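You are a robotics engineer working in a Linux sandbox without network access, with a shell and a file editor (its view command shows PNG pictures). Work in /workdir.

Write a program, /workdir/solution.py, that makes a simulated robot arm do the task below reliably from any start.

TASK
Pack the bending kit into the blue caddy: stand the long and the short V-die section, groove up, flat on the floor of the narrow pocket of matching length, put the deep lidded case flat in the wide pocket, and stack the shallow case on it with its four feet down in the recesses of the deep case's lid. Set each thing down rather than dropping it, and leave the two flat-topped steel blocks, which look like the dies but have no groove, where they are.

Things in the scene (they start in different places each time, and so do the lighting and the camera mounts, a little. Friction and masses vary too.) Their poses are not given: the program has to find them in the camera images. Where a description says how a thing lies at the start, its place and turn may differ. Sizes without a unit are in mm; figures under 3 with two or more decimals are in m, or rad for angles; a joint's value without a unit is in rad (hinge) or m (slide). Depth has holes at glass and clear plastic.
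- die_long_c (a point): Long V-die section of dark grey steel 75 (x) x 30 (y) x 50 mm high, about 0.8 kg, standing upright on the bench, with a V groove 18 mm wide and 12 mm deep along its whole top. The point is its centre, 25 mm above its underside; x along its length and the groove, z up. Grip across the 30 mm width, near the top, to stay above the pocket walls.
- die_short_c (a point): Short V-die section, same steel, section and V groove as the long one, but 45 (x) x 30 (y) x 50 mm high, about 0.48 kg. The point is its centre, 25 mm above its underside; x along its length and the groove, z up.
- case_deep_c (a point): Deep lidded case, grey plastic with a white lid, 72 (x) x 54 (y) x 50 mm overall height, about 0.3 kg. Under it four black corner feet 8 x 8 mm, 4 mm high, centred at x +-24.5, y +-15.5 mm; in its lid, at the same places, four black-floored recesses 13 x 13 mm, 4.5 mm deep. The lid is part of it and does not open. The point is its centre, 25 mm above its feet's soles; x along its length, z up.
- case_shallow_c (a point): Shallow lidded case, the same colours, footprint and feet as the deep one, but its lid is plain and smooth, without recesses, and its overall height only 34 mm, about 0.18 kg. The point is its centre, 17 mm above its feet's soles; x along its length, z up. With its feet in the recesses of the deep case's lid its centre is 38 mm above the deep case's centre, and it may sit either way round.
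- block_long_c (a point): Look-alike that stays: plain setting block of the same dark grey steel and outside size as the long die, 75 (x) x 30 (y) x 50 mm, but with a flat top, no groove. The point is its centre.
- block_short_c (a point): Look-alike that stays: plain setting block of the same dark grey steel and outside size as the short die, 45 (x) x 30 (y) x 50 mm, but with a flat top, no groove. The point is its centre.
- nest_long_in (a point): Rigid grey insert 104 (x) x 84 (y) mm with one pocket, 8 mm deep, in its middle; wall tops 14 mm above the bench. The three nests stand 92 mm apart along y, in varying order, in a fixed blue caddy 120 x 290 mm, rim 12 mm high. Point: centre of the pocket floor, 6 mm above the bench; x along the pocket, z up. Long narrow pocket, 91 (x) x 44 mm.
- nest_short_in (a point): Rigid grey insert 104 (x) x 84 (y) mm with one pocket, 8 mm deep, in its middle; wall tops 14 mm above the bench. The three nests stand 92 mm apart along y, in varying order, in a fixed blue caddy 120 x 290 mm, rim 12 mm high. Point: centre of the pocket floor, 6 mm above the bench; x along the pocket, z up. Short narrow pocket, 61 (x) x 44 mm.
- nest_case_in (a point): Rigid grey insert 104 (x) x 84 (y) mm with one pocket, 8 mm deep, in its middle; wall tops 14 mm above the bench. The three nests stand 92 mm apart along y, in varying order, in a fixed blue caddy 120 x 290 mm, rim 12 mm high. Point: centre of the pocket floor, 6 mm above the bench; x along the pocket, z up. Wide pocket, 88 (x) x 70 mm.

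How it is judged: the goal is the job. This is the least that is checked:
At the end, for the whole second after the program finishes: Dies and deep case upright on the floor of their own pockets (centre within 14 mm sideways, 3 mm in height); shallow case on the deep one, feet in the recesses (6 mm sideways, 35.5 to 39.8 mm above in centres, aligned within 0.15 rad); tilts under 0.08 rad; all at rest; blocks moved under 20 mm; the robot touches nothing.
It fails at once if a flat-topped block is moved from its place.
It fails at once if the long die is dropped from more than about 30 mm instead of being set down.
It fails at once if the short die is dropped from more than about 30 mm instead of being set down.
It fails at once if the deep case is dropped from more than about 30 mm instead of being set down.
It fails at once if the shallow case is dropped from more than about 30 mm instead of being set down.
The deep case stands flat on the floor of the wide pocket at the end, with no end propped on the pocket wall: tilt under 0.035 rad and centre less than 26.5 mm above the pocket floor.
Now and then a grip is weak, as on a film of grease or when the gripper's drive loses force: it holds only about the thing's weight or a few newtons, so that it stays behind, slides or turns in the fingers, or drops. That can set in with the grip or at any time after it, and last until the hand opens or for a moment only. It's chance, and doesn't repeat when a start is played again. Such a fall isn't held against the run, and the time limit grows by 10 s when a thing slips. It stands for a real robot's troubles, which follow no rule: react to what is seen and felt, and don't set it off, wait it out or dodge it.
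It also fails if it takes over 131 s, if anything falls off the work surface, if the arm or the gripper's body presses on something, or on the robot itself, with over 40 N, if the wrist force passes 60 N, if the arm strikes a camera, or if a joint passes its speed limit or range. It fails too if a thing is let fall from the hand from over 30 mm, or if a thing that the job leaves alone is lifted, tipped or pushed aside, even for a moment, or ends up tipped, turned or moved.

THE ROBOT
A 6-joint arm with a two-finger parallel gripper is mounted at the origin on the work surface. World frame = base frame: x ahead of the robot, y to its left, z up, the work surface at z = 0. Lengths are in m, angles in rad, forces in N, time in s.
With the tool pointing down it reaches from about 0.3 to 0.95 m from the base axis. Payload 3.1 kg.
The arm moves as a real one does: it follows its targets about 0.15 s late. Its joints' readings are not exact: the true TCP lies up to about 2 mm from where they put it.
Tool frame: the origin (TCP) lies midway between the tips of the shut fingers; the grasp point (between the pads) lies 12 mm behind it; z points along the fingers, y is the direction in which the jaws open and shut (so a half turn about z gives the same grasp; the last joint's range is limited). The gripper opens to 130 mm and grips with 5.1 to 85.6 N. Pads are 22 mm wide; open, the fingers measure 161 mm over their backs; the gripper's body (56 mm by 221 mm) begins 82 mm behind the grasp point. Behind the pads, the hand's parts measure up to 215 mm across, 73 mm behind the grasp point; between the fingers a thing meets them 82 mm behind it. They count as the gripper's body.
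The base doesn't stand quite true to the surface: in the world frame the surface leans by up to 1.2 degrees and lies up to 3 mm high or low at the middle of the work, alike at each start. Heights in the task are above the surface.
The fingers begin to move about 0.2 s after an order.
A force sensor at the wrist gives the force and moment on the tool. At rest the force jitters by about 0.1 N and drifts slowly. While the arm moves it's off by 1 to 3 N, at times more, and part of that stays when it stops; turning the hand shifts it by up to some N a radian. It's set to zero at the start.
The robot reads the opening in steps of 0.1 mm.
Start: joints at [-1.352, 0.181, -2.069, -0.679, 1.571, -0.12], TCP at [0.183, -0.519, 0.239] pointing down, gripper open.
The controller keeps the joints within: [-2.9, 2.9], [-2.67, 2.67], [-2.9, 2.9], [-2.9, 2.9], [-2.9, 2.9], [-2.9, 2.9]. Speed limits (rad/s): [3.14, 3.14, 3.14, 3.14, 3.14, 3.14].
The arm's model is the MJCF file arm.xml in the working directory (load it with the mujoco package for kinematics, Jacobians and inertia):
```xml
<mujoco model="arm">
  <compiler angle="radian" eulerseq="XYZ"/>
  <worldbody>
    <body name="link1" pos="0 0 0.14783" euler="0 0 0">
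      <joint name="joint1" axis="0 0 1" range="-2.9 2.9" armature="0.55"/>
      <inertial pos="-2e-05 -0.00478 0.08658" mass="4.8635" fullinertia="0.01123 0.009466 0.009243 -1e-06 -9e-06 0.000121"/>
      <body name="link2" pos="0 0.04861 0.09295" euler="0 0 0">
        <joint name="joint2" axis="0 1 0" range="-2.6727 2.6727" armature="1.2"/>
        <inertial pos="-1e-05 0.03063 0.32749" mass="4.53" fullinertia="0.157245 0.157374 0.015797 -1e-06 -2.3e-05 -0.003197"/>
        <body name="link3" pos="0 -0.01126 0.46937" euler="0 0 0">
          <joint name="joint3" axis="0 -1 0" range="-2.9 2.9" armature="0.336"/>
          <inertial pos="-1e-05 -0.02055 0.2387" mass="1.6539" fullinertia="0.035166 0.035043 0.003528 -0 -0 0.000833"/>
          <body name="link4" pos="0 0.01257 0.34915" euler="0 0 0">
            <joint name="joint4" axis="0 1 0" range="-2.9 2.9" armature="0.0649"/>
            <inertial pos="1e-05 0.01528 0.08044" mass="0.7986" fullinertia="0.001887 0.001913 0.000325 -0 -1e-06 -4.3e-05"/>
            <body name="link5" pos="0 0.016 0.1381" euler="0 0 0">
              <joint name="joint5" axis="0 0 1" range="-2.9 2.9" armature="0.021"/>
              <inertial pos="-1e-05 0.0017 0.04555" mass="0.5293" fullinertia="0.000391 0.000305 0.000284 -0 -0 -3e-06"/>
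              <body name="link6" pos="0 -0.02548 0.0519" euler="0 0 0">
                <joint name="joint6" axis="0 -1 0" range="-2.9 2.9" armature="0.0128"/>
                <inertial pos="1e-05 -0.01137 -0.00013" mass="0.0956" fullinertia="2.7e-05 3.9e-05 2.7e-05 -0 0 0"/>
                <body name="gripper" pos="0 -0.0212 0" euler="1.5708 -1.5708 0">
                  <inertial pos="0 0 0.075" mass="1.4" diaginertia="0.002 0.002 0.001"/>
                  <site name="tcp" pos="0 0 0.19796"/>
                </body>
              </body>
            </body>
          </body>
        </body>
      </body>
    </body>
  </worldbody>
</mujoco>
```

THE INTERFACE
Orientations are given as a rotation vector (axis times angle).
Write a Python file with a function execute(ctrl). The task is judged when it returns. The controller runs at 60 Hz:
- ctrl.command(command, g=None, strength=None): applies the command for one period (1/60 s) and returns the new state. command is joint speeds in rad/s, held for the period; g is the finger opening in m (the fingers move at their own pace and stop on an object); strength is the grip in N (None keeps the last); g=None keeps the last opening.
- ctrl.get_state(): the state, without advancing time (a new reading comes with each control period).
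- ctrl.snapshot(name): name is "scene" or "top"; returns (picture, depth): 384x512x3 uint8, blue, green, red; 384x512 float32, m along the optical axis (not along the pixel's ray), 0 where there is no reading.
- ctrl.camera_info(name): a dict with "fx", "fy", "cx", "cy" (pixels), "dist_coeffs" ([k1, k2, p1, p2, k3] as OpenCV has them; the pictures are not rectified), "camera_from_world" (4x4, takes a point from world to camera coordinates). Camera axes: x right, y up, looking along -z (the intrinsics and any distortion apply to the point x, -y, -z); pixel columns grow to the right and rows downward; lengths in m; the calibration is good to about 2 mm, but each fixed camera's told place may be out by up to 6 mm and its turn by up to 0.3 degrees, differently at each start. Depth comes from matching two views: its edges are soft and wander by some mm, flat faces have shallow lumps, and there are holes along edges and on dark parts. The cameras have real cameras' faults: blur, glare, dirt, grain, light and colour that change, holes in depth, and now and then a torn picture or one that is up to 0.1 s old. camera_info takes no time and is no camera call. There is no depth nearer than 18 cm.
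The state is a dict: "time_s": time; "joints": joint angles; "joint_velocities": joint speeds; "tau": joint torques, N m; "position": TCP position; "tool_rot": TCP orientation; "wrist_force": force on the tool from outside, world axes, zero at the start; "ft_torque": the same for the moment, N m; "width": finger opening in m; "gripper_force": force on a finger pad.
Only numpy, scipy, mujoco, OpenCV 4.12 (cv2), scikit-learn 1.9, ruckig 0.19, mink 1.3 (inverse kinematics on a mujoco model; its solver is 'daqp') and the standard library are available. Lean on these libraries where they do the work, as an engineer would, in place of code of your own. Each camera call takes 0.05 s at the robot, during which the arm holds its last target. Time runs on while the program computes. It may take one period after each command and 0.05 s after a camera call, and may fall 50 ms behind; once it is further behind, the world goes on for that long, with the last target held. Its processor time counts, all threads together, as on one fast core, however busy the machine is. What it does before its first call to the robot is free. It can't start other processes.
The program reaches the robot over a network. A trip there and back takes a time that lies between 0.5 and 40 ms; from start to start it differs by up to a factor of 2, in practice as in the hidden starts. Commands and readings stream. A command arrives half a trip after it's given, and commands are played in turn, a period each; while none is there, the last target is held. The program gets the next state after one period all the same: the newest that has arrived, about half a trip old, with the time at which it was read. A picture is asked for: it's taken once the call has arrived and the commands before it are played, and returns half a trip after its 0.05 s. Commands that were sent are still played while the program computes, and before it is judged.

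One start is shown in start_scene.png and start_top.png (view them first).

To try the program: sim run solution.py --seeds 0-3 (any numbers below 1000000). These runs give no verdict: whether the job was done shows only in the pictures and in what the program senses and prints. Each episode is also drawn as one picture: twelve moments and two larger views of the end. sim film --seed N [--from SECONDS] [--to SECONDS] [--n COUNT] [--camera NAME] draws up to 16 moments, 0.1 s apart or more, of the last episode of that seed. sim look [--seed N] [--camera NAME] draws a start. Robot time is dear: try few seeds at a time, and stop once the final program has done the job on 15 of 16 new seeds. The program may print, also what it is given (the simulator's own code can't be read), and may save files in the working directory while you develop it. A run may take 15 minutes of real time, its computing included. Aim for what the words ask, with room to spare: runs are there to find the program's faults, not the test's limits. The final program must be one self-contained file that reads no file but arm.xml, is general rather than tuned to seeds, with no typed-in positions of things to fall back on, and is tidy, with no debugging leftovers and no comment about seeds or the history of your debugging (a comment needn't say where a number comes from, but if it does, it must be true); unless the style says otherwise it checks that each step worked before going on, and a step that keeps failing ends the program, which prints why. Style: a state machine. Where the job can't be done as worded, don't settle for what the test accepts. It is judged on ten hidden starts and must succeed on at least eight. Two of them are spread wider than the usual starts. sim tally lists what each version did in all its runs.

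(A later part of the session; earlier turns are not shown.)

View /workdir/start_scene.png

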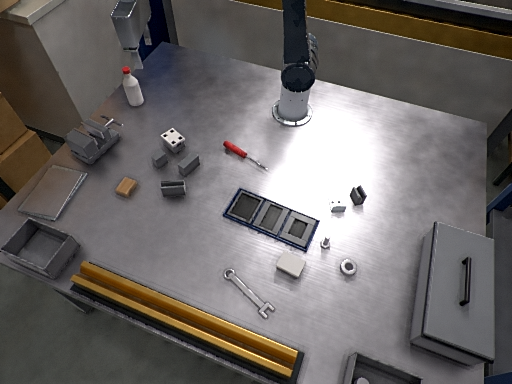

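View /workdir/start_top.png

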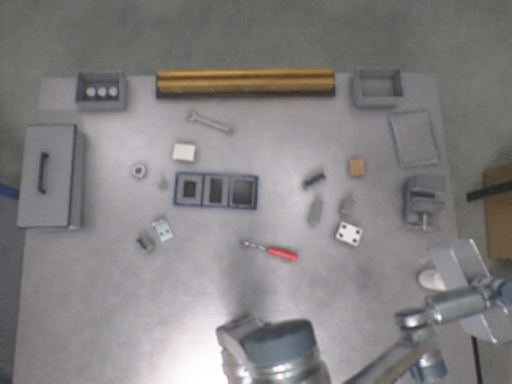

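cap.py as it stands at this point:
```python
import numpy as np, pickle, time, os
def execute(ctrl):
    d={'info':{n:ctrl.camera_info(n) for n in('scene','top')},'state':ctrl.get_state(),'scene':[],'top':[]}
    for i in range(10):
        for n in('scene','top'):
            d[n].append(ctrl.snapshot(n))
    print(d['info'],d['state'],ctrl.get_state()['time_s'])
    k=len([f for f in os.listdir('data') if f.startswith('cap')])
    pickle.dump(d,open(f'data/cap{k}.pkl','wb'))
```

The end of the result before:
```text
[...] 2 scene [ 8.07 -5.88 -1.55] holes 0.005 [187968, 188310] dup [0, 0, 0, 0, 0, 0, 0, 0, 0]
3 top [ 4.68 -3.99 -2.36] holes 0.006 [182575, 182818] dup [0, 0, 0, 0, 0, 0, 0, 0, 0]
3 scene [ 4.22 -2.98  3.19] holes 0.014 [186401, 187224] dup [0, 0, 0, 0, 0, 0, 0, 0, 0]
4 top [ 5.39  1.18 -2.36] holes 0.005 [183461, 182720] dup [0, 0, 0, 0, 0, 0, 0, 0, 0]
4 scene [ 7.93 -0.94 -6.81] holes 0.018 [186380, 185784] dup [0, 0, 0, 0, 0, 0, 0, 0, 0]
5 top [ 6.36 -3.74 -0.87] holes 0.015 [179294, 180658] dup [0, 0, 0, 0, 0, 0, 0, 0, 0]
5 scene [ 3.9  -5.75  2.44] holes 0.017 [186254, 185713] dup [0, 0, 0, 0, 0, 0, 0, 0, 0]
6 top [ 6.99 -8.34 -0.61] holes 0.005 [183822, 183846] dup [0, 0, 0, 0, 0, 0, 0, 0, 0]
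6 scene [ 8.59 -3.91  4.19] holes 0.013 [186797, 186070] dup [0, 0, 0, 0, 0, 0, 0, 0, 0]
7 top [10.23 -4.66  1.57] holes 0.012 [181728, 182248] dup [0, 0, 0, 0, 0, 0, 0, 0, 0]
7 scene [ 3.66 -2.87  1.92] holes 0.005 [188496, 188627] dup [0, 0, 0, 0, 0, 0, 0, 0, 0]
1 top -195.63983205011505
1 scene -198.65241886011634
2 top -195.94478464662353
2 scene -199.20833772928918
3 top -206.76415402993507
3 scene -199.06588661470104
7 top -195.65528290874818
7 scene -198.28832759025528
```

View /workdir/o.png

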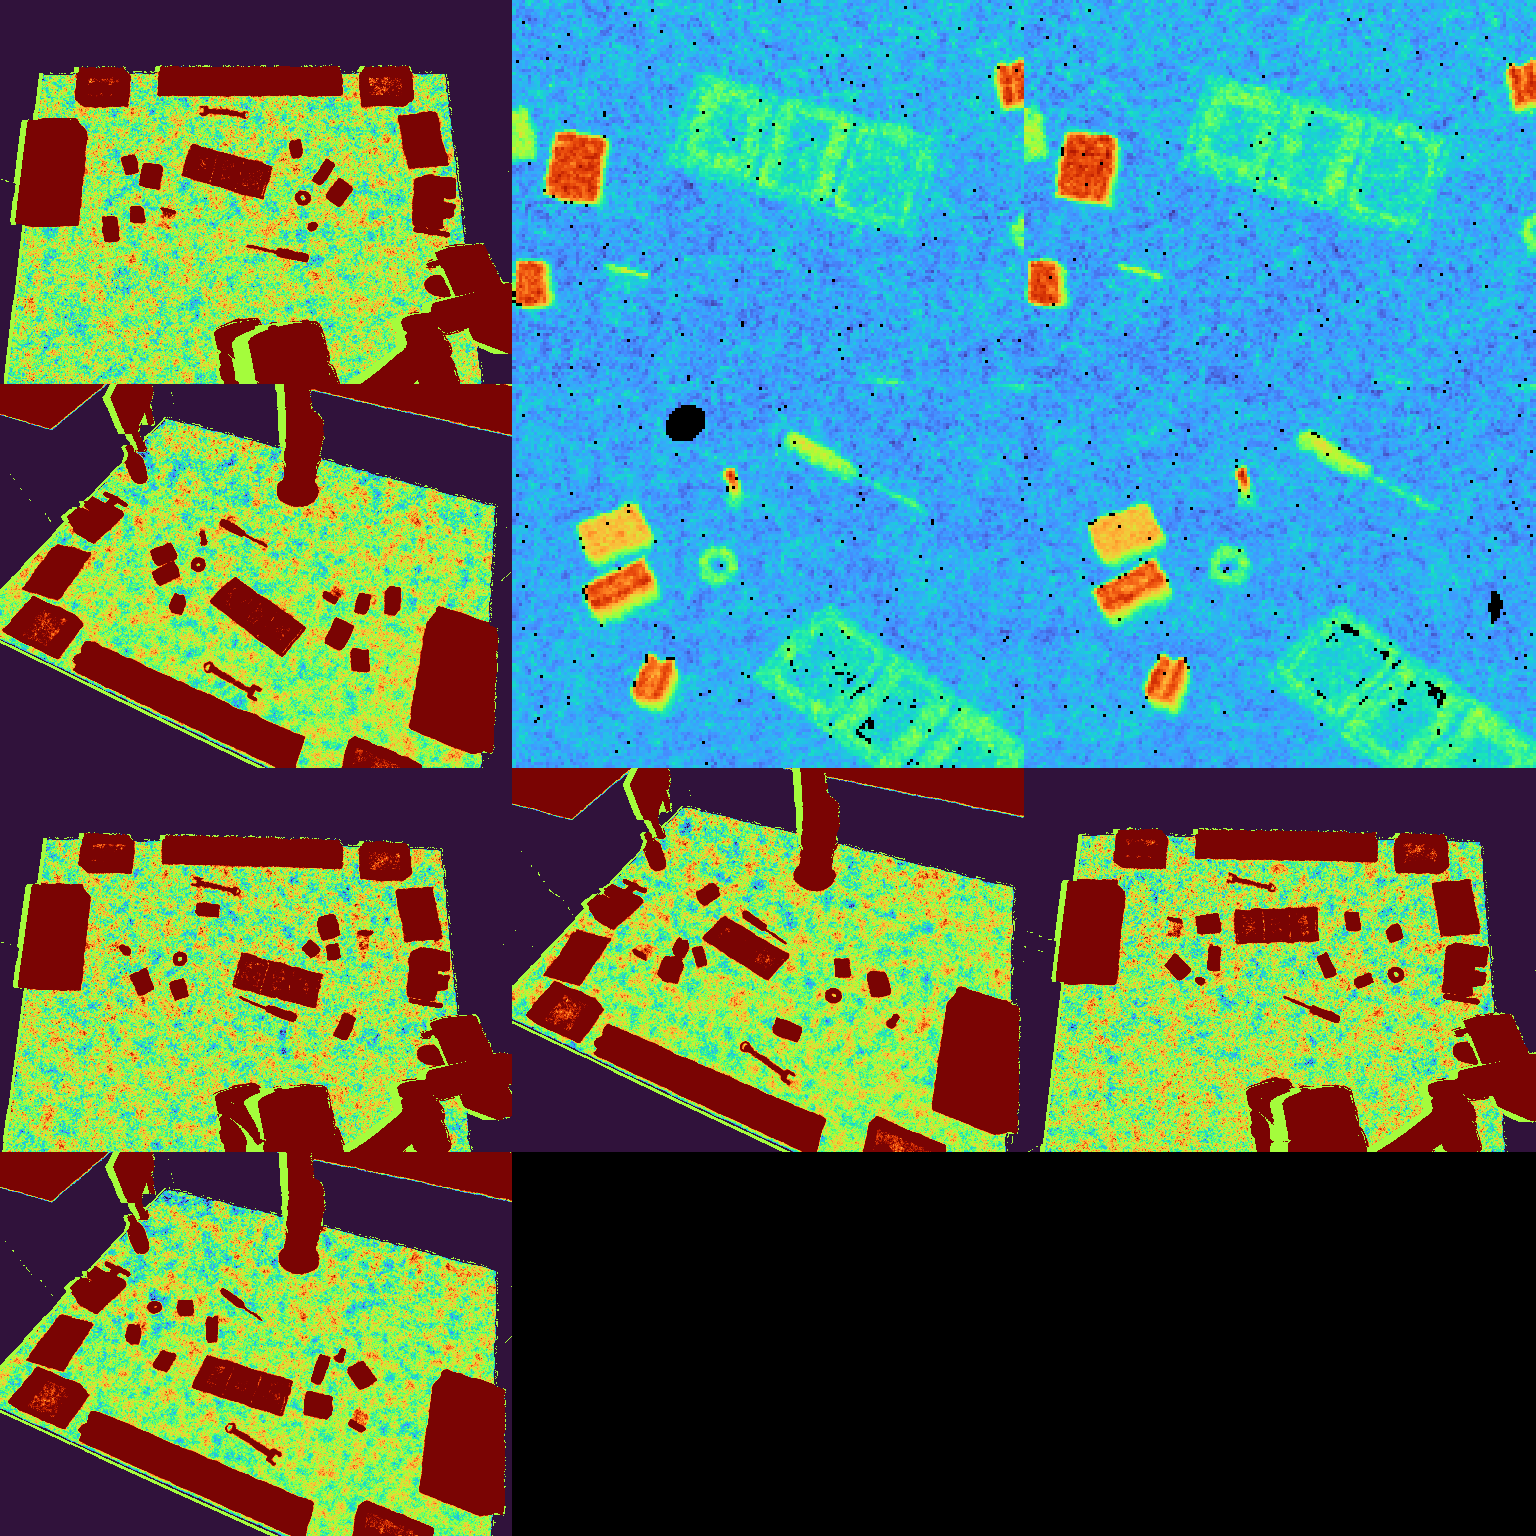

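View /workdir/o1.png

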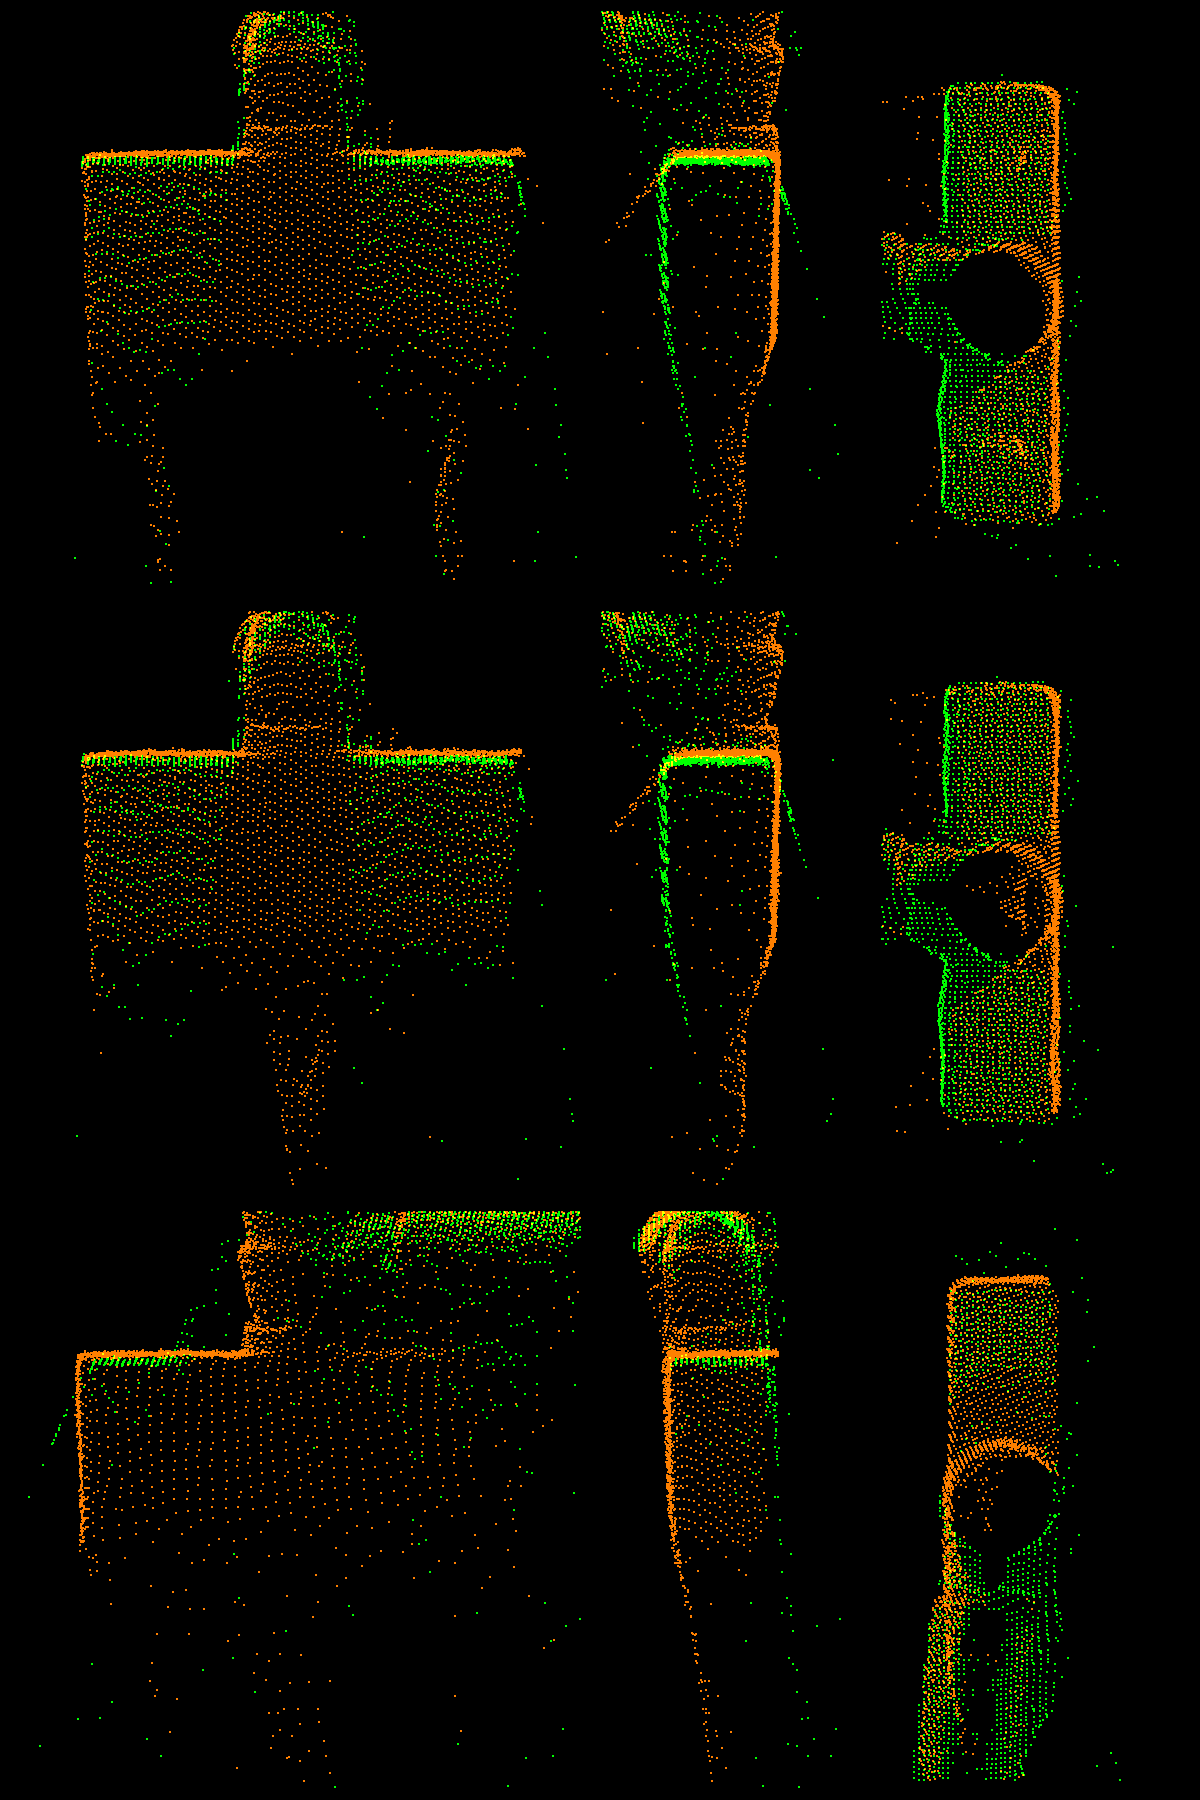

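```bash
cd /workdir; cat > p_head.py <<'E'
"""Pack the bending kit into the caddy.

Things are found by fitting rendered models to the depth of both cameras, after the cameras have
been levelled on the bench and registered on the gripper's body. A state machine then picks, carries
and sets down one thing at a time, and surveys the bench after each to see what is left to do.

Poses are 4x4 matrices in the bench frame: the world frame, tilted and raised onto the work surface.
"""
import itertools
from collections import Counter, deque
from dataclasses import dataclass

import cv2
import mink
import mujoco
import numpy as np
import ruckig
from scipy.optimize import least_squares, linear_sum_assignment
from scipy.spatial.transform import Rotation

MM = 1e-3
DT = 1 / 60


class Failure(Exception):
    """The job can't go on; the message says why."""


# ---------------------------------------------------------------- geometry

def pose(position=(0, 0, 0), rotation=np.eye(3)):
    matrix = np.eye(4)
    matrix[:3, :3], matrix[:3, 3] = rotation, position
    return matrix


def turn(axis, angle):
    return pose(rotation=Rotation.from_euler(axis, angle).as_matrix())


def to_local(frame, points):
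    return (points - frame[:3, 3]) @ frame[:3, :3]


def to_bench(frame, points):
    return points @ frame[:3, :3].T + frame[:3, 3]


def yaw_of(frame):
    return np.arctan2(frame[1, 0], frame[0, 0])


def tilt_of(frame):
    return np.arccos(np.clip(frame[2, 2], -1, 1))


def wrap(angle, period=2 * np.pi):
    return (angle + period / 2) % period - period / 2


def levelling(normal):
    """The smallest rotation that takes the z axis to `normal`."""
    return Rotation.align_vectors([normal], [[0, 0, 1]])[0].as_matrix()


def box_distance(points, size, centre=0.0):
    """Signed distance of points from an axis-aligned box."""
    beyond = np.abs(points - centre) - np.asarray(size) / 2
    return np.linalg.norm(np.maximum(beyond, 0), axis=-1) + np.minimum(beyond.max(axis=-1), 0)


def box(size, centre=(0, 0, 0)):
    """A convex part, as rows (normal, offset) of its bounding planes."""
    half, centre = np.asarray(size) / 2, np.asarray(centre)
    return np.c_[np.r_[np.eye(3), -np.eye(3)], np.r_[half + centre, half - centre]]


@dataclass
class Shape:
    size: np.ndarray
    parts: list

    def corners(self, frame):
        return to_bench(frame, np.array(list(itertools.product((-0.5, 0.5), repeat=3))) * self.size)


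def plain_shape(*size_mm):
    size = np.array(size_mm) * MM
    return Shape(size, [box(size)])


def die_shape(length_mm):
    """Two halves, each cut by one flank of the 18 x 12 mm groove."""
    size = np.array([length_mm, 30, 50]) * MM
    flank_offset = 0.6 * (size[2] / 2 - 12 * MM)
    return Shape(size, [np.r_[box(size * (1, 0.5, 1), (0, side * size[1] / 4, 0)),
                              [[0, -0.8 * side, 0.6, flank_offset]]] for side in (-1, 1)])


def case_shape(height_mm):
    """The case's body, clear of the ground by its feet."""
    size = np.array([72, 54, height_mm]) * MM
    return Shape(size, [box(size - (0, 0, FOOT_HEIGHT), (0, 0, FOOT_HEIGHT / 2))])


# ---------------------------------------------------------------- the kit and the hand

FOOT_HEIGHT = 4 * MM
SHAPES = {
    "long die": die_shape(75),
    "short die": die_shape(45),
    "deep case": case_shape(50),
    "shallow case": case_shape(34),
    "long block": plain_shape(75, 30, 50),
    "short block": plain_shape(45, 30, 50),
}
KIT = ("long die", "short die", "deep case", "shallow case")
POCKETS = {"long die": (91 * MM, 44 * MM), "short die": (61 * MM, 44 * MM), "deep case": (88 * MM, 70 * MM)}
CADDY_SIZE, NEST_SIZE, NEST_PITCH = (120 * MM, 290 * MM), (104 * MM, 84 * MM), 92 * MM
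POCKET_FLOOR, POCKET_DEPTH = 6 * MM, 8 * MM
STACK_RISE = 38 * MM

# The hand frame is the tool frame turned over: origin at the TCP, z up towards the wrist.
HAND_FROM_TOOL = turn("x", np.pi)
BODY = plain_shape(56, 221, 104)
BODY_IN_HAND = pose((0, 0, 146 * MM))
PAD_WIDTH, FINGER_THICKNESS, FINGER_LENGTH = 22 * MM, 15.5 * MM, 85 * MM
GRASP_POINT = 12 * MM


def finger_boxes(opening):
    size = (PAD_WIDTH, FINGER_THICKNESS, FINGER_LENGTH)
    return [(size, (0, side * (opening + FINGER_THICKNESS) / 2, FINGER_LENGTH / 2)) for side in (-1, 1)]


E
cat > p_vis.py <<'E'
# ---------------------------------------------------------------- cameras and model fitting

DEPTH_BLUR = 0.6        # pixels
FAR = 9.0               # depth of a ray that hits nothing
GRID_ORIGIN, GRID_EXTENT = np.array([0.1, -0.65]), np.array([0.85, 1.3])


def cast(parts, frame, origin, rays):
    """Depth at which each ray first meets one of the convex parts."""
    origin = to_local(frame, origin)
    flat = rays.reshape(-1, 3).T
    depth = np.full(flat.shape[1], FAR, np.float32)
    for planes in parts:
        slope = (planes[:, :3] @ frame[:3, :3].T).astype(np.float32) @ flat
        slope[slope == 0] = 1e-9
        reach = (planes[:, 3] - planes[:, :3] @ origin).astype(np.float32)[:, None] / slope
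        enter = np.where(slope < 0, reach, 0).max(axis=0)
        leave = np.where(slope > 0, reach, FAR).min(axis=0)
        depth = np.where(enter < leave, np.minimum(depth, enter), depth)
    return depth.reshape(rays.shape[:-1])


def grown(mask, pixels):
    return cv2.dilate(mask.astype(np.uint8), np.ones((2 * pixels + 1,) * 2, np.uint8)) > 0


class Camera:
    """A fixed depth camera with its newest view, and the scenery it sees when the things are away."""

    def __init__(self, ctrl, name):
        self.ctrl, self.name = ctrl, name
        info = ctrl.camera_info(name)
        self.matrix = np.array([[info["fx"], 0, info["cx"]], [0, info["fy"], info["cy"]], [0, 0, 1]])
        self.distortion = np.asarray(info["dist_coeffs"], float)
        pixels = np.stack(np.meshgrid(np.arange(512.0), np.arange(384.0)), axis=-1)
        ideal = cv2.undistortPoints(pixels.reshape(-1, 1, 2), self.matrix, self.distortion)
        self.optical_rays = np.dstack([ideal.reshape(pixels.shape), np.ones(pixels.shape[:2])])
        self.mount(np.linalg.inv(info["camera_from_world"]) @ turn("x", np.pi))
        self.depth = self.grey = self.scenery = None

    def mount(self, frame):
        self.frame, self.origin = frame, frame[:3, 3]
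        self.rays = (self.optical_rays @ frame[:3, :3].T).astype(np.float32)

    def capture(self, frames):
        """Average several depth frames, leaving out holes and stray readings. Holes become NaN."""
        shots = [self.ctrl.snapshot(self.name) for _ in range(frames)]
        stack = np.array([depth for _, depth in shots])
        count = (stack > 0).sum(axis=0)
        middle = np.minimum(frames - count + count // 2, frames - 1)
        median = np.take_along_axis(np.sort(stack, axis=0), middle[None], axis=0)
        good = (stack > 0) & (np.abs(stack - median) < 15 * MM)
        self.depth = (stack * good).sum(axis=0) / np.maximum(good.sum(axis=0, dtype=np.float32), 1)
        self.depth[count < 2] = np.nan
        self.grey = sum(cv2.cvtColor(image, cv2.COLOR_BGR2GRAY).astype(np.float32) for image, _ in shots) / frames

    def points(self):
        return self.origin.astype(np.float32) + self.rays * self.depth[..., None]

    def bench_depth(self):
        return np.minimum(self.origin[2] / np.maximum(-self.rays[..., 2], 1e-3), FAR).astype(np.float32)

    def bench_plane(self):
        """Unit normal of the work surface and a point on it, as this camera sees them."""
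        points = self.points()[::3, ::3].reshape(-1, 3)
        points = points[in_reach(points) & (np.abs(points[:, 2]) < 30 * MM)]
        if len(points) < 500:
            raise Failure(f"the {self.name} camera doesn't see the bench")
        design = np.c_[points[:, :2], np.ones(len(points))]
        keep = np.ones(len(points), bool)
        for band in np.array([10, 5, 3, 3]) * MM:
            plane = np.linalg.lstsq(design[keep], points[keep, 2], rcond=None)[0]
            keep = np.abs(design @ plane - points[:, 2]) < band
        normal = np.r_[-plane[:2], 1]
        return normal / np.linalg.norm(normal), points[keep].mean(axis=0, dtype=float)

    def window(self, corners, margin):
        """The slices of the picture that hold the given points."""
        pixels = cv2.projectPoints(to_local(self.frame, corners), np.zeros(3), np.zeros(3),
                                   self.matrix, self.distortion)[0][:, 0, ::-1]
        low = np.clip(pixels.min(axis=0).astype(int) - margin, 0, np.array(self.depth.shape) - 2)
        high = np.clip(pixels.max(axis=0).astype(int) + margin + 2, low + 2, self.depth.shape)
        return slice(low[0], high[0]), slice(low[1], high[1])

    def render(self, solids):
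        """Depth image of (shape, pose) pairs alone."""
        depth = np.full(self.depth.shape, FAR, np.float32)
        for shape, frame in solids:
            window = self.window(shape.corners(frame), 1)
            depth[window] = np.minimum(depth[window], cast(shape.parts, frame, self.origin, self.rays[window]))
        return depth


def in_reach(points):
    x, y = points[..., 0], points[..., 1]
    radius = np.hypot(x, y)
    return (x > 0.12) & (x < 0.93) & (np.abs(y) < 0.63) & (radius > 0.22) & (radius < 0.97)


class Patch:
    """The part of one camera's view around a shape, sampled four times a pixel."""

    def __init__(self, camera, shape, frame, others, ignore):
        window = camera.window(shape.corners(frame), 5)
        self.camera, self.shape, self.seen = camera, shape, camera.depth[window]
        self.valid = np.isfinite(self.seen)
        if ignore is not None:
            self.valid &= ~ignore[window]
        rows, columns = np.mgrid[:2 * self.seen.shape[0], :2 * self.seen.shape[1]]
        jitter = np.random.default_rng(0).uniform(-0.25, 0.25, (2, *rows.shape))
        u = (window[1].start + columns / 2 - 0.25 + jitter[0]).astype(np.float32)
        v = (window[0].start + rows / 2 - 0.25 + jitter[1]).astype(np.float32)
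        self.rays, self.behind = (cv2.remap(image, u, v, cv2.INTER_LINEAR, borderMode=cv2.BORDER_REPLICATE)
                                  for image in (camera.rays, camera.scenery))
        for other, other_frame in others:
            if np.linalg.norm(other_frame[:3, 3] - frame[:3, 3]) < 0.16:
                self.behind = np.minimum(self.behind, cast(other.parts, other_frame, camera.origin, self.rays))

    def error(self, frame):
        depth = np.minimum(self.behind, cast(self.shape.parts, frame, self.camera.origin, self.rays))
        depth = cv2.resize(depth, self.seen.shape[::-1], interpolation=cv2.INTER_AREA)
        return (cv2.GaussianBlur(depth, (0, 0), DEPTH_BLUR) - self.seen)[self.valid]

    def covered(self, frame):
        """Which of the valid pixels show the shape or its outline."""
        depth = cast(self.shape.parts, frame, self.camera.origin, self.rays[::2, ::2])
        return grown(depth < self.behind[::2, ::2], 2)[self.valid]


SLIDE, SHIFT, FREE, BETWEEN_PADS = (0, 1, 5), (0, 1, 2), range(6), (0, 1, 2, 4)


def fit(cameras, shape, guess, freedoms, others=(), ignore=None, axes=np.eye(3), steps=8):
    """Refine a pose over some of (x, y, z, roll, pitch, yaw), taken along `axes`.

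    Returns the pose and its misfit, the clipped rms depth error on and around the shape.
    """
    patches = [Patch(camera, shape, guess, others, ignore) for camera in cameras]
    lever = shape.size.max() / 2

    def moved(values):
        change = np.zeros(6)
        change[list(freedoms)] = values * MM
        rotation = Rotation.from_rotvec(axes @ change[3:] / lever).as_matrix()
        return pose(guess[:3, 3] + axes @ change[:3], rotation @ guess[:3, :3])

    def errors(values):
        frame = moved(values)
        return np.concatenate([patch.error(frame) for patch in patches]).astype(float) / MM

    def jacobian(values):
        return np.column_stack([errors(values + step / 2) - errors(values - step / 2) for step in np.eye(len(values))])

    if sum(patch.covered(guess).sum() for patch in patches) < 30:
        return guess, np.inf
    result = least_squares(errors, np.zeros(len(freedoms)), jacobian, loss="arctan", f_scale=10,
                           x_scale=4.0, max_nfev=steps, ftol=2e-3)
    frame = moved(result.x)
    covered = np.concatenate([patch.covered(frame) for patch in patches])
    return frame, np.sqrt(np.mean(np.minimum(result.fun[covered] ** 2, 10 ** 2))) * MM


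def level_cameras(cameras):
    """Put each camera into the bench frame; returns that frame's pose in the world."""
    planes = [camera.bench_plane() for camera in cameras]
    bench = pose(rotation=levelling(np.mean([normal for normal, _ in planes], axis=0)))
    bench[2, 3] = np.mean([to_local(bench, point)[2] for _, point in planes])
    for camera, (normal, point) in zip(cameras, planes):
        x, y, _ = to_local(bench, camera.origin)
        camera.mount(pose((x, y, normal @ (camera.origin - point)), levelling(normal).T @ camera.frame[:3, :3]))
        camera.scenery = camera.bench_depth()
    return bench


def register_cameras(cameras, hand):
    """Shift the cameras so that they see the gripper's body where the arm has it.

    Returns how much higher the bench lies than was thought.
    """
    body = hand @ BODY_IN_HAND
    wrist = Shape(np.array([0.08, 0.08, 0.14]), [box((0.08, 0.08, 0.14))]), hand @ pose((0, 0, 0.268))
    rises = []
    for camera in cameras:
        arm = to_local(hand, camera.points())[..., 2] > 0.215
        ignore = grown(arm | (camera.render([wrist]) < FAR), 3)
        seen, misfit = fit([camera], BODY, body, SHIFT, ignore=ignore, steps=15)
        error = body[:3, 3] - seen[:3, 3]
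        if misfit > 8 * MM or np.linalg.norm(error) > 20 * MM:
            raise Failure(f"the {camera.name} camera doesn't see the hand where the arm has it")
        camera.mount(pose((*error[:2], 0)) @ camera.frame)
        rises.append(error[2])
    return np.mean(rises)


def grid_cells(points, cell):
    return tuple(((points[:, :2] - GRID_ORIGIN) / cell).astype(int).T)


def caddy_relief(points, order):
    """Height of the caddy, softened as the cameras see it, at points in its own frame."""
    def plate(size, y):
        inside = np.asarray(size) / 2 - np.abs(points[..., :2] - (0, y))
        return np.prod(0.5 + 0.5 * np.tanh(inside / (3 * MM)), axis=-1)

    tray, rim = 4 * MM, 12 * MM
    height = rim * plate(CADDY_SIZE, 0) - (rim - tray) * plate(np.array(CADDY_SIZE) - 8 * MM, 0)
    for slot, name in enumerate(order):
        y = (slot - 1) * NEST_PITCH
        height += (POCKET_FLOOR + POCKET_DEPTH - tray) * plate(NEST_SIZE, y) - POCKET_DEPTH * plate(POCKETS[name], y)
    return height


def find_pockets(cameras):
    """The pose of each pocket's floor, by the name of the thing that goes into it."""
    points = np.concatenate([camera.points().reshape(-1, 3) for camera in cameras])
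    points = points[in_reach(points) & (np.abs(points[:, 2]) < 20 * MM)]
    cell, span = 5 * MM, 32
    total, count = np.zeros((2, *np.ceil(GRID_EXTENT / cell).astype(int)), np.float32)
    np.add.at(total, grid_cells(points, cell), points[:, 2])
    np.add.at(count, grid_cells(points, cell), np.float32(1))
    raised = np.clip(total / np.maximum(count, 1) / POCKET_FLOOR, 0, 1)
    offsets = np.dstack([*np.mgrid[-span:span + 1, -span:span + 1] * cell, np.zeros((2 * span + 1,) * 2)])
    matches = []
    for yaw in np.radians(np.arange(-90, 90, 5)):
        outside = box_distance(to_local(turn("z", yaw), offsets), (*CADDY_SIZE, 1))
        template = np.select([outside < 0, outside < 15 * MM], [1, -1]).astype(np.float32)
        _, score, _, (column, row) = cv2.minMaxLoc(cv2.filter2D(raised, -1, template, borderType=cv2.BORDER_CONSTANT))
        matches.append((score, *(GRID_ORIGIN + (np.array([row, column]) + 0.5) * cell), yaw))
    guess = np.array(max(matches)[1:])

    def frame(values):
        return pose((*values[:2], 0)) @ turn("z", values[2])

    def errors(values, order):
        return (caddy_relief(to_local(frame(values), points), order) - points[:, 2]) / MM

    def refine(values, order):
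        return least_squares(errors, values, args=(order,), loss="soft_l1", f_scale=2,
                             x_scale=(1, 1, 10), max_nfev=12, ftol=1e-4).x

    points = points[box_distance(to_local(frame(guess), points), (*CADDY_SIZE, 1)) < 12 * MM]
    for _ in range(2):
        order = min(itertools.permutations(POCKETS), key=lambda order: np.abs(errors(guess, order)).mean())
        guess = refine(guess, order)
    if not np.abs(errors(guess, order)).mean() < 2.5:
        raise Failure("the caddy isn't found")
    return {name: frame(guess) @ pose((0, (slot - 1) * NEST_PITCH, POCKET_FLOOR)) for slot, name in enumerate(order)}


def find_tops(cameras, known):
    """Point clouds of the raised, roughly level faces that neither scenery nor known things explain."""
    clouds = []
    for camera in cameras:
        points = camera.points()
        height = points[..., 2]
        expected = np.minimum(camera.scenery, camera.render(known))
        slope = np.hypot(*np.gradient(height))
        clouds.append(points[in_reach(points) & (height > 24 * MM) & (height < 0.14) & (slope < 4.5 * MM)
                             & (camera.depth < expected - 12 * MM)])
    points = np.concatenate(clouds)
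    cell = 2 * MM
    taken = np.zeros(np.ceil(GRID_EXTENT / cell).astype(int), np.uint8)
    taken[grid_cells(points, cell)] = 1
    taken = cv2.morphologyEx(taken, cv2.MORPH_CLOSE, np.ones((4, 4), np.uint8))
    labels = cv2.connectedComponents(grown(taken, 1).astype(np.uint8))[1][grid_cells(points, cell)]
    return [points[labels == label] for label in np.flatnonzero(np.bincount(labels) >= 40) if label]


def guesses(shape, top, upright):
    """The poses in which the shape would show a face like the point cloud `top`."""
    normal = np.linalg.svd(top - top.mean(axis=0), full_matrices=False)[2][2]
    plane = np.eye(4) if upright else pose(rotation=levelling(normal * np.sign(normal[2])))
    local = to_local(plane, top)
    centre, extent, angle = cv2.minAreaRect((local[:, :2] / MM).astype(np.float32))
    face = plane @ pose((*np.array(centre) * MM, np.percentile(local[:, 2], 70))) @ turn("z", np.radians(angle))
    found = []
    for rotation in np.round(Rotation.create_group("O").as_matrix()):
        size = np.abs(rotation) @ shape.size
        frame = face @ pose((0, 0, -size[2] / 2), rotation)
        mismatch = np.abs(size[:2] - 4 * MM - np.array(extent) * MM).max()
        if rotation[:, 0].sum() < 0:        # a half turn about its own z axis leaves it the same
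            continue
        if upright and rotation[2, 2] == 1 and mismatch < 13 * MM and abs(frame[2, 3] - size[2] / 2) < 7 * MM:
            frame[2, 3] = size[2] / 2
            found.append((mismatch, frame))
        elif not upright and mismatch < 18 * MM and frame[2, 3] > size[2] / 2 - 8 * MM:
            found.append((mismatch, frame))
    return [frame for _, frame in sorted(found, key=lambda item: item[0])[:6]]


MAX_MISFIT = 5.5 * MM


def find_things(cameras, names, known, upright):
    """Poses for as many of the named things as can be matched to an unexplained face."""
    tops = find_tops(cameras, known)
    misfits, frames = np.ones((len(names), len(tops))), {}
    for (row, name), (column, top) in itertools.product(enumerate(names), enumerate(tops)):
        for guess in guesses(SHAPES[name], top, upright):
            frame, misfit = fit(cameras, SHAPES[name], guess, SLIDE if upright else FREE, known)
            if misfit < misfits[row, column]:
                misfits[row, column], frames[row, column] = misfit, frame
    return {names[row]: frames[row, column] for row, column in zip(*linear_sum_assignment(misfits))
            if misfits[row, column] < MAX_MISFIT}


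E
cat > off.py <<'E'
import pickle,time,sys
exec(open('p_head.py').read()+open('p_vis.py').read())
np.set_printoptions(precision=2,suppress=True,linewidth=200)
class Fake:
    def __init__(s,d,info=None):s.d=d;s.i=0;s.info=info or d['info']
    def camera_info(s,n):return s.info[n]
    def snapshot(s,n):s.i+=1;return s.d[n][s.i%len(s.d[n])]
_lsa=linear_sum_assignment
def linear_sum_assignment(m):
    print(np.where(m<1,m*1000,0)[:,(m<1).any(0)]);return _lsa(m)
if __name__=='__main__':
  tot={}
  for k in range(8):
    c=Fake(pickle.load(open(f'data/cap{k}.pkl','rb')));cams=[Camera(c,n) for n in('scene','top')]
    t=[time.time()]
    for x in cams:x.capture(8)
    t+=[time.time()];level_cameras(cams);t+=[time.time()]
    P=[find_pockets([x]) for x in cams];t+=[time.time()]
    print(k,[list(p) for p in P]);dl=P[0]['deep case'][:2,3]-P[1]['deep case'][:2,3]
    cams[1].mount(pose((*dl,0))@cams[1].frame);print('shift',dl*1000,'dyaw',np.degrees(yaw_of(P[0]['deep case'])-yaw_of(P[1]['deep case'])))
    T=find_things(cams,list(SHAPES),[],True);t+=[time.time()];print('t',np.diff(t))
    for n,f in T.items():
        o=[(SHAPES[m],g) for m,g in T.items() if m!=n]
        a,b=[fit([x],SHAPES[n],f,(0,1,2,5),o) for x in cams]
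        print(f'{n:13}',f[:2,3],(a[0]-b[0])[:3,3]*1000,round(np.degrees(wrap(yaw_of(a[0])-yaw_of(b[0]),np.pi)),1),np.array([a[1],b[1]])*1000,'z',np.array([a[0][2,3],b[0][2,3]])*1000)
        for s in(.3,.45,.6,.8,1.):
            DEPTH_BLUR=s;tot.setdefault(s,[]).append([fit([x],SHAPES[n],f,(0,1,2,5),o)[1] for x in cams])
        DEPTH_BLUR=.6
  print({s:np.mean(v,0)*1000 for s,v in tot.items()})
E
OMP_NUM_THREADS=1 python off.py
```

```text
0 [['deep case', 'long die', 'short die'], ['deep case', 'long die', 'short die']]
shift [-7.39 -3.48] dyaw 0.10848176007673
[[4.44 0.   0.   0.   2.96 0.  ]
 [0.   4.34 0.   0.   0.   3.64]
 [0.   0.   0.   3.23 0.   0.  ]
 [0.   0.   3.57 0.   0.   0.  ]
 [3.18 0.   0.   0.   4.33 0.  ]
 [0.   2.99 0.   0.   0.   4.86]]
t [0.05 0.01 0.28 0.21]
long die      [ 0.55 -0.27] [ 1.17 -1.38 -0.71] 0.9 [2.43 2.84] z [24.48 25.19]
short die     [ 0.63 -0.18] [ 1.32 -0.8  -0.35] 1.3 [2.77 3.21] z [23.42 23.77]
deep case     [0.54 0.31] [-0.48  1.   -1.03] 1.1 [2.98 2.65] z [23.21 24.24]
shallow case  [ 0.48 -0.32] [ 0.29 -2.19 -1.11] -1.4 [3.29 2.22] z [16.83 17.94]
long block    [0.36 0.44] [ 0.35  1.8  -0.47] -0.2 [2.91 2.49] z [24.86 25.33]
short block   [0.41 0.36] [ 0.24  1.06 -0.4 ] -0.2 [2.43 3.27] z [24.7 25.1]
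1 [['short die', 'long die', 'deep case'], ['short die', 'long die', 'deep case']]
shift [-5.73 -0.36] dyaw -0.4911433436111594
[[4.44 0.   0.   0.   0.   3.7 ]
 [0.   0.   3.99 4.33 0.   0.  ]
 [0.   0.   0.   0.   3.66 0.  ]
 [0.   3.08 0.   0.   0.   0.  ]
 [3.25 0.   0.   0.   0.   5.02]
 [0.   0.   5.01 2.95 0.   0.  ]]
t [0.03 0.01 0.27 0.21]
long die      [0.67 0.14] [-2.03 -0.19  1.16] 3.6 [2.59 3.44] z [24.28 23.12]
short die     [ 0.52 -0.3 ] [-0.78  1.09  0.73] -3.3 [2.84 3.02] z [22.37 21.65]
deep case     [ 0.61 -0.28] [-1.43 -0.38  0.63] 0.0 [3.26 3.03] z [24.04 23.41]
shallow case  [0.41 0.35] [ 0.11 -1.04  1.9 ] -1.3 [2.74 3.2 ] z [17.29 15.38]
long block    [ 0.27 -0.33] [-1.13  1.   -0.43] 1.1 [2.79 3.23] z [25.23 25.66]
short block   [ 0.53 -0.22] [-1.61  0.48  0.57] -3.8 [2.96 2.21] z [24.98 24.41]
2 [['long die', 'short die', 'deep case'], ['long die', 'short die', 'deep case']]
shift [-3.05  1.76] dyaw -0.1710348557711805
[[0.   0.   3.65 4.84 0.   0.  ]
 [4.03 0.   0.   0.   4.21 0.  ]
 [0.   0.   0.   0.   0.   3.52]
 [0.   3.09 0.   0.   0.   0.  ]
 [0.   0.   5.05 3.02 0.   0.  ]
 [4.51 0.   0.   0.   3.19 0.  ]]
t [0.03 0.01 0.27 0.19]
long die      [ 0.46 -0.16] [ 1.52  0.17 -0.37] -0.4 [3.51 2.8 ] z [23.55 23.91]
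short die     [ 0.41 -0.29] [ 3.38 -0.83  0.96] -3.0 [2.7  2.99] z [25.75 24.78]
deep case     [0.59 0.24] [-1.58  1.45  0.37] 1.3 [2.89 3.28] z [24.06 23.69]
shallow case  [0.44 0.34] [-0.09 -0.26 -0.42] -0.4 [2.43 3.17] z [15.64 16.06]
long block    [0.47 0.22] [0.46 0.9  0.66] 1.5 [3.08 2.44] z [25.96 25.3 ]
short block   [ 0.57 -0.4 ] [ 1.67 -0.84 -1.71] -0.4 [2.57 2.56] z [23.72 25.42]
3 [['short die', 'deep case', 'long die'], ['short die', 'deep case', 'long die']]
shift [0.31 0.35] dyaw 0.4201547739820539
[[0.   0.   3.67 4.84 0.   0.  ]
 [3.43 0.   0.   0.   0.   4.7 ]
 [0.   0.   0.   0.   3.72 0.  ]
 [0.   3.76 0.   0.   0.   0.  ]
 [0.   0.   4.84 3.51 0.   0.  ]
 [4.65 0.   0.   0.   0.   3.84]]
t [0.03 0.01 0.26 0.19]
long die      [ 0.43 -0.33] [ 0.54 -0.3  -1.56] 3.0 [3.94 2.67] z [22.67 24.22]
short die     [0.37 0.27] [-2.6  -0.11  0.26] 1.6 [2.83 3.01] z [23.79 23.53]
deep case     [0.56 0.34] [-3.57  0.24  0.36] 0.2 [2.89 3.24] z [24.33 23.97]
shallow case  [ 0.41 -0.22] [ 1.07 -2.37 -0.89] -0.5 [3.42 2.72] z [14.67 15.56]
long block    [0.52 0.26] [-0.74  0.11 -1.09] 2.0 [3.54 2.88] z [24.5  25.59]
short block   [ 0.73 -0.27] [ 3.15 -1.82  0.74] 3.0 [2.72 2.83] z [25.23 24.49]
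4 [['short die', 'deep case', 'long die'], ['short die', 'deep case', 'long die']]
shift [ 0.11 -6.65] dyaw -0.2035527135478848
[[4.32 3.11 0.   0.   0.   0.  ]
 [0.   0.   0.   3.91 4.13 0.  ]
 [0.   0.   0.   0.   0.   3.18]
 [0.   0.   3.06 0.   0.   0.  ]
 [2.88 4.42 0.   0.   0.   0.  ]
 [0.   0.   0.   4.74 3.19 0.  ]]
t [0.03 0.01 0.25 0.19]
long die      [ 0.44 -0.13] [-0.32  0.76  0.32] -0.6 [3.02 2.82] z [24.49 24.17]
short die     [0.48 0.45] [ 2.24  1.82 -0.82] 1.5 [3.14 2.72] z [25.06 25.88]
deep case     [0.53 0.32] [-0.9   0.28  0.58] -0.6 [2.68 3.15] z [23.73 23.15]
shallow case  [0.49 0.21] [-1.25  2.65  0.13] 0.0 [2.35 2.61] z [16.25 16.12]
long block    [ 0.39 -0.42] [ 0.59 -0.53  0.08] -1.4 [2.46 3.04] z [25.31 25.23]
short block   [ 0.5  -0.27] [ 1.53 -0.18  0.2 ] 1.3 [2.66 2.78] z [24.54 24.34]
5 [['deep case', 'long die', 'short die'], ['deep case', 'long die', 'short die']]
shift [3.22 0.14] dyaw 0.2964026849888345
[[0.   5.24 0.   3.23 0.   0.  ]
 [0.   0.   0.   0.   4.75 3.65]
 [0.   0.   4.18 0.   0.   0.  ]
 [2.99 0.   0.   0.   0.   0.  ]
 [0.   4.09 0.   4.59 0.   0.  ]
 [0.   0.   0.   0.   3.3  4.67]]
t [0.03 0.01 0.26 0.22]
long die      [0.55 0.42] [-2.14  0.02 -0.71] 0.7 [2.86 2.78] z [23.72 24.43]
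short die     [ 0.66 -0.28] [ 2.45  0.17 -2.76] -0.9 [2.56 2.77] z [22.85 25.62]
deep case     [0.42 0.36] [-4.35 -0.35  2.13] -2.3 [2.74 3.73] z [24.28 22.15]
shallow case  [ 0.33 -0.34] [ 1.5  -0.36  1.15] 0.6 [2.61 2.78] z [16.98 15.82]
long block    [ 0.38 -0.21] [ 3.45 -1.7   0.9 ] -0.3 [2.9  2.95] z [25.06 24.16]
short block   [0.55 0.26] [-2.17  0.28 -0.37] 4.9 [2.26 2.93] z [24.13 24.5 ]
6 [['short die', 'long die', 'deep case'], ['short die', 'long die', 'deep case']]
shift [ 3.83 -2.89] dyaw 0.19003164887305848
[[0.   3.91 0.   0.   0.   4.57]
 [0.   0.   4.27 0.   2.83 0.  ]
 [0.   0.   0.   3.63 0.   0.  ]
 [2.64 0.   0.   0.   0.   0.  ]
 [0.   4.99 0.   0.   0.   3.45]
 [0.   0.   3.59 0.   4.29 0.  ]]
t [0.03 0.01 0.26 0.22]
long die      [ 0.37 -0.3 ] [ 2.16  1.73 -0.73] -2.5 [2.66 3.49] z [24.16 24.88]
short die     [0.55 0.36] [ 0.34 -1.26  1.44] -1.2 [2.85 2.68] z [25.07 23.63]
deep case     [0.45 0.35] [ 0.39 -1.87  1.33] 1.1 [2.88 3.34] z [24.01 22.68]
shallow case  [0.34 0.38] [-0.21 -1.52 -0.61] 0.9 [2.37 2.01] z [15.7 16.3]
long block    [0.67 0.22] [-0.46 -0.52 -0.08] -2.6 [2.67 3.05] z [22.86 22.94]
short block   [0.39 0.25] [ 2.96 -0.73 -3.34] 0.1 [3.02 2.73] z [21.62 24.96]
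7 [['long die', 'short die', 'deep case'], ['long die', 'short die', 'deep case']]
shift [3.49 1.87] dyaw -0.7076830054833452
[[3.3  0.   0.   0.   4.53 0.  ]
 [0.   4.68 4.   0.   0.   0.  ]
 [0.   0.   0.   3.47 0.   0.  ]
 [0.   0.   0.   0.   0.   2.86]
 [4.46 0.   0.   0.   3.01 0.  ]
 [0.   3.63 5.18 0.   0.   0.  ]]
t [0.03 0.01 0.26 0.21]
long die      [ 0.35 -0.37] [-1.23  0.97  0.84] 1.2 [2.74 2.67] z [24.7  23.86]
short die     [ 0.47 -0.32] [ 0.    1.37 -0.41] -2.6 [4.37 2.83] z [22.73 23.14]
deep case     [0.5 0.2] [-0.73  0.38  0.22] -4.9 [2.92 3.18] z [23.87 23.65]
shallow case  [0.59 0.31] [ 0.53 -0.6   0.6 ] -2.2 [2.66 2.59] z [16.84 16.24]
long block    [0.58 0.23] [ 1.58 -0.52  0.97] -1.6 [2.4 2.8] z [25.23 24.26]
short block   [ 0.38 -0.29] [-0.23 -0.44 -0.63] 4.7 [2.76 3.39] z [24.05 24.67]
{0.3: array([3.73, 3.81]), 0.45: array([3.32, 3.37]), 0.6: array([2.86, 2.9 ]), 0.8: array([2.89, 2.86]), 1.0: array([3.28, 3.2 ])}
```

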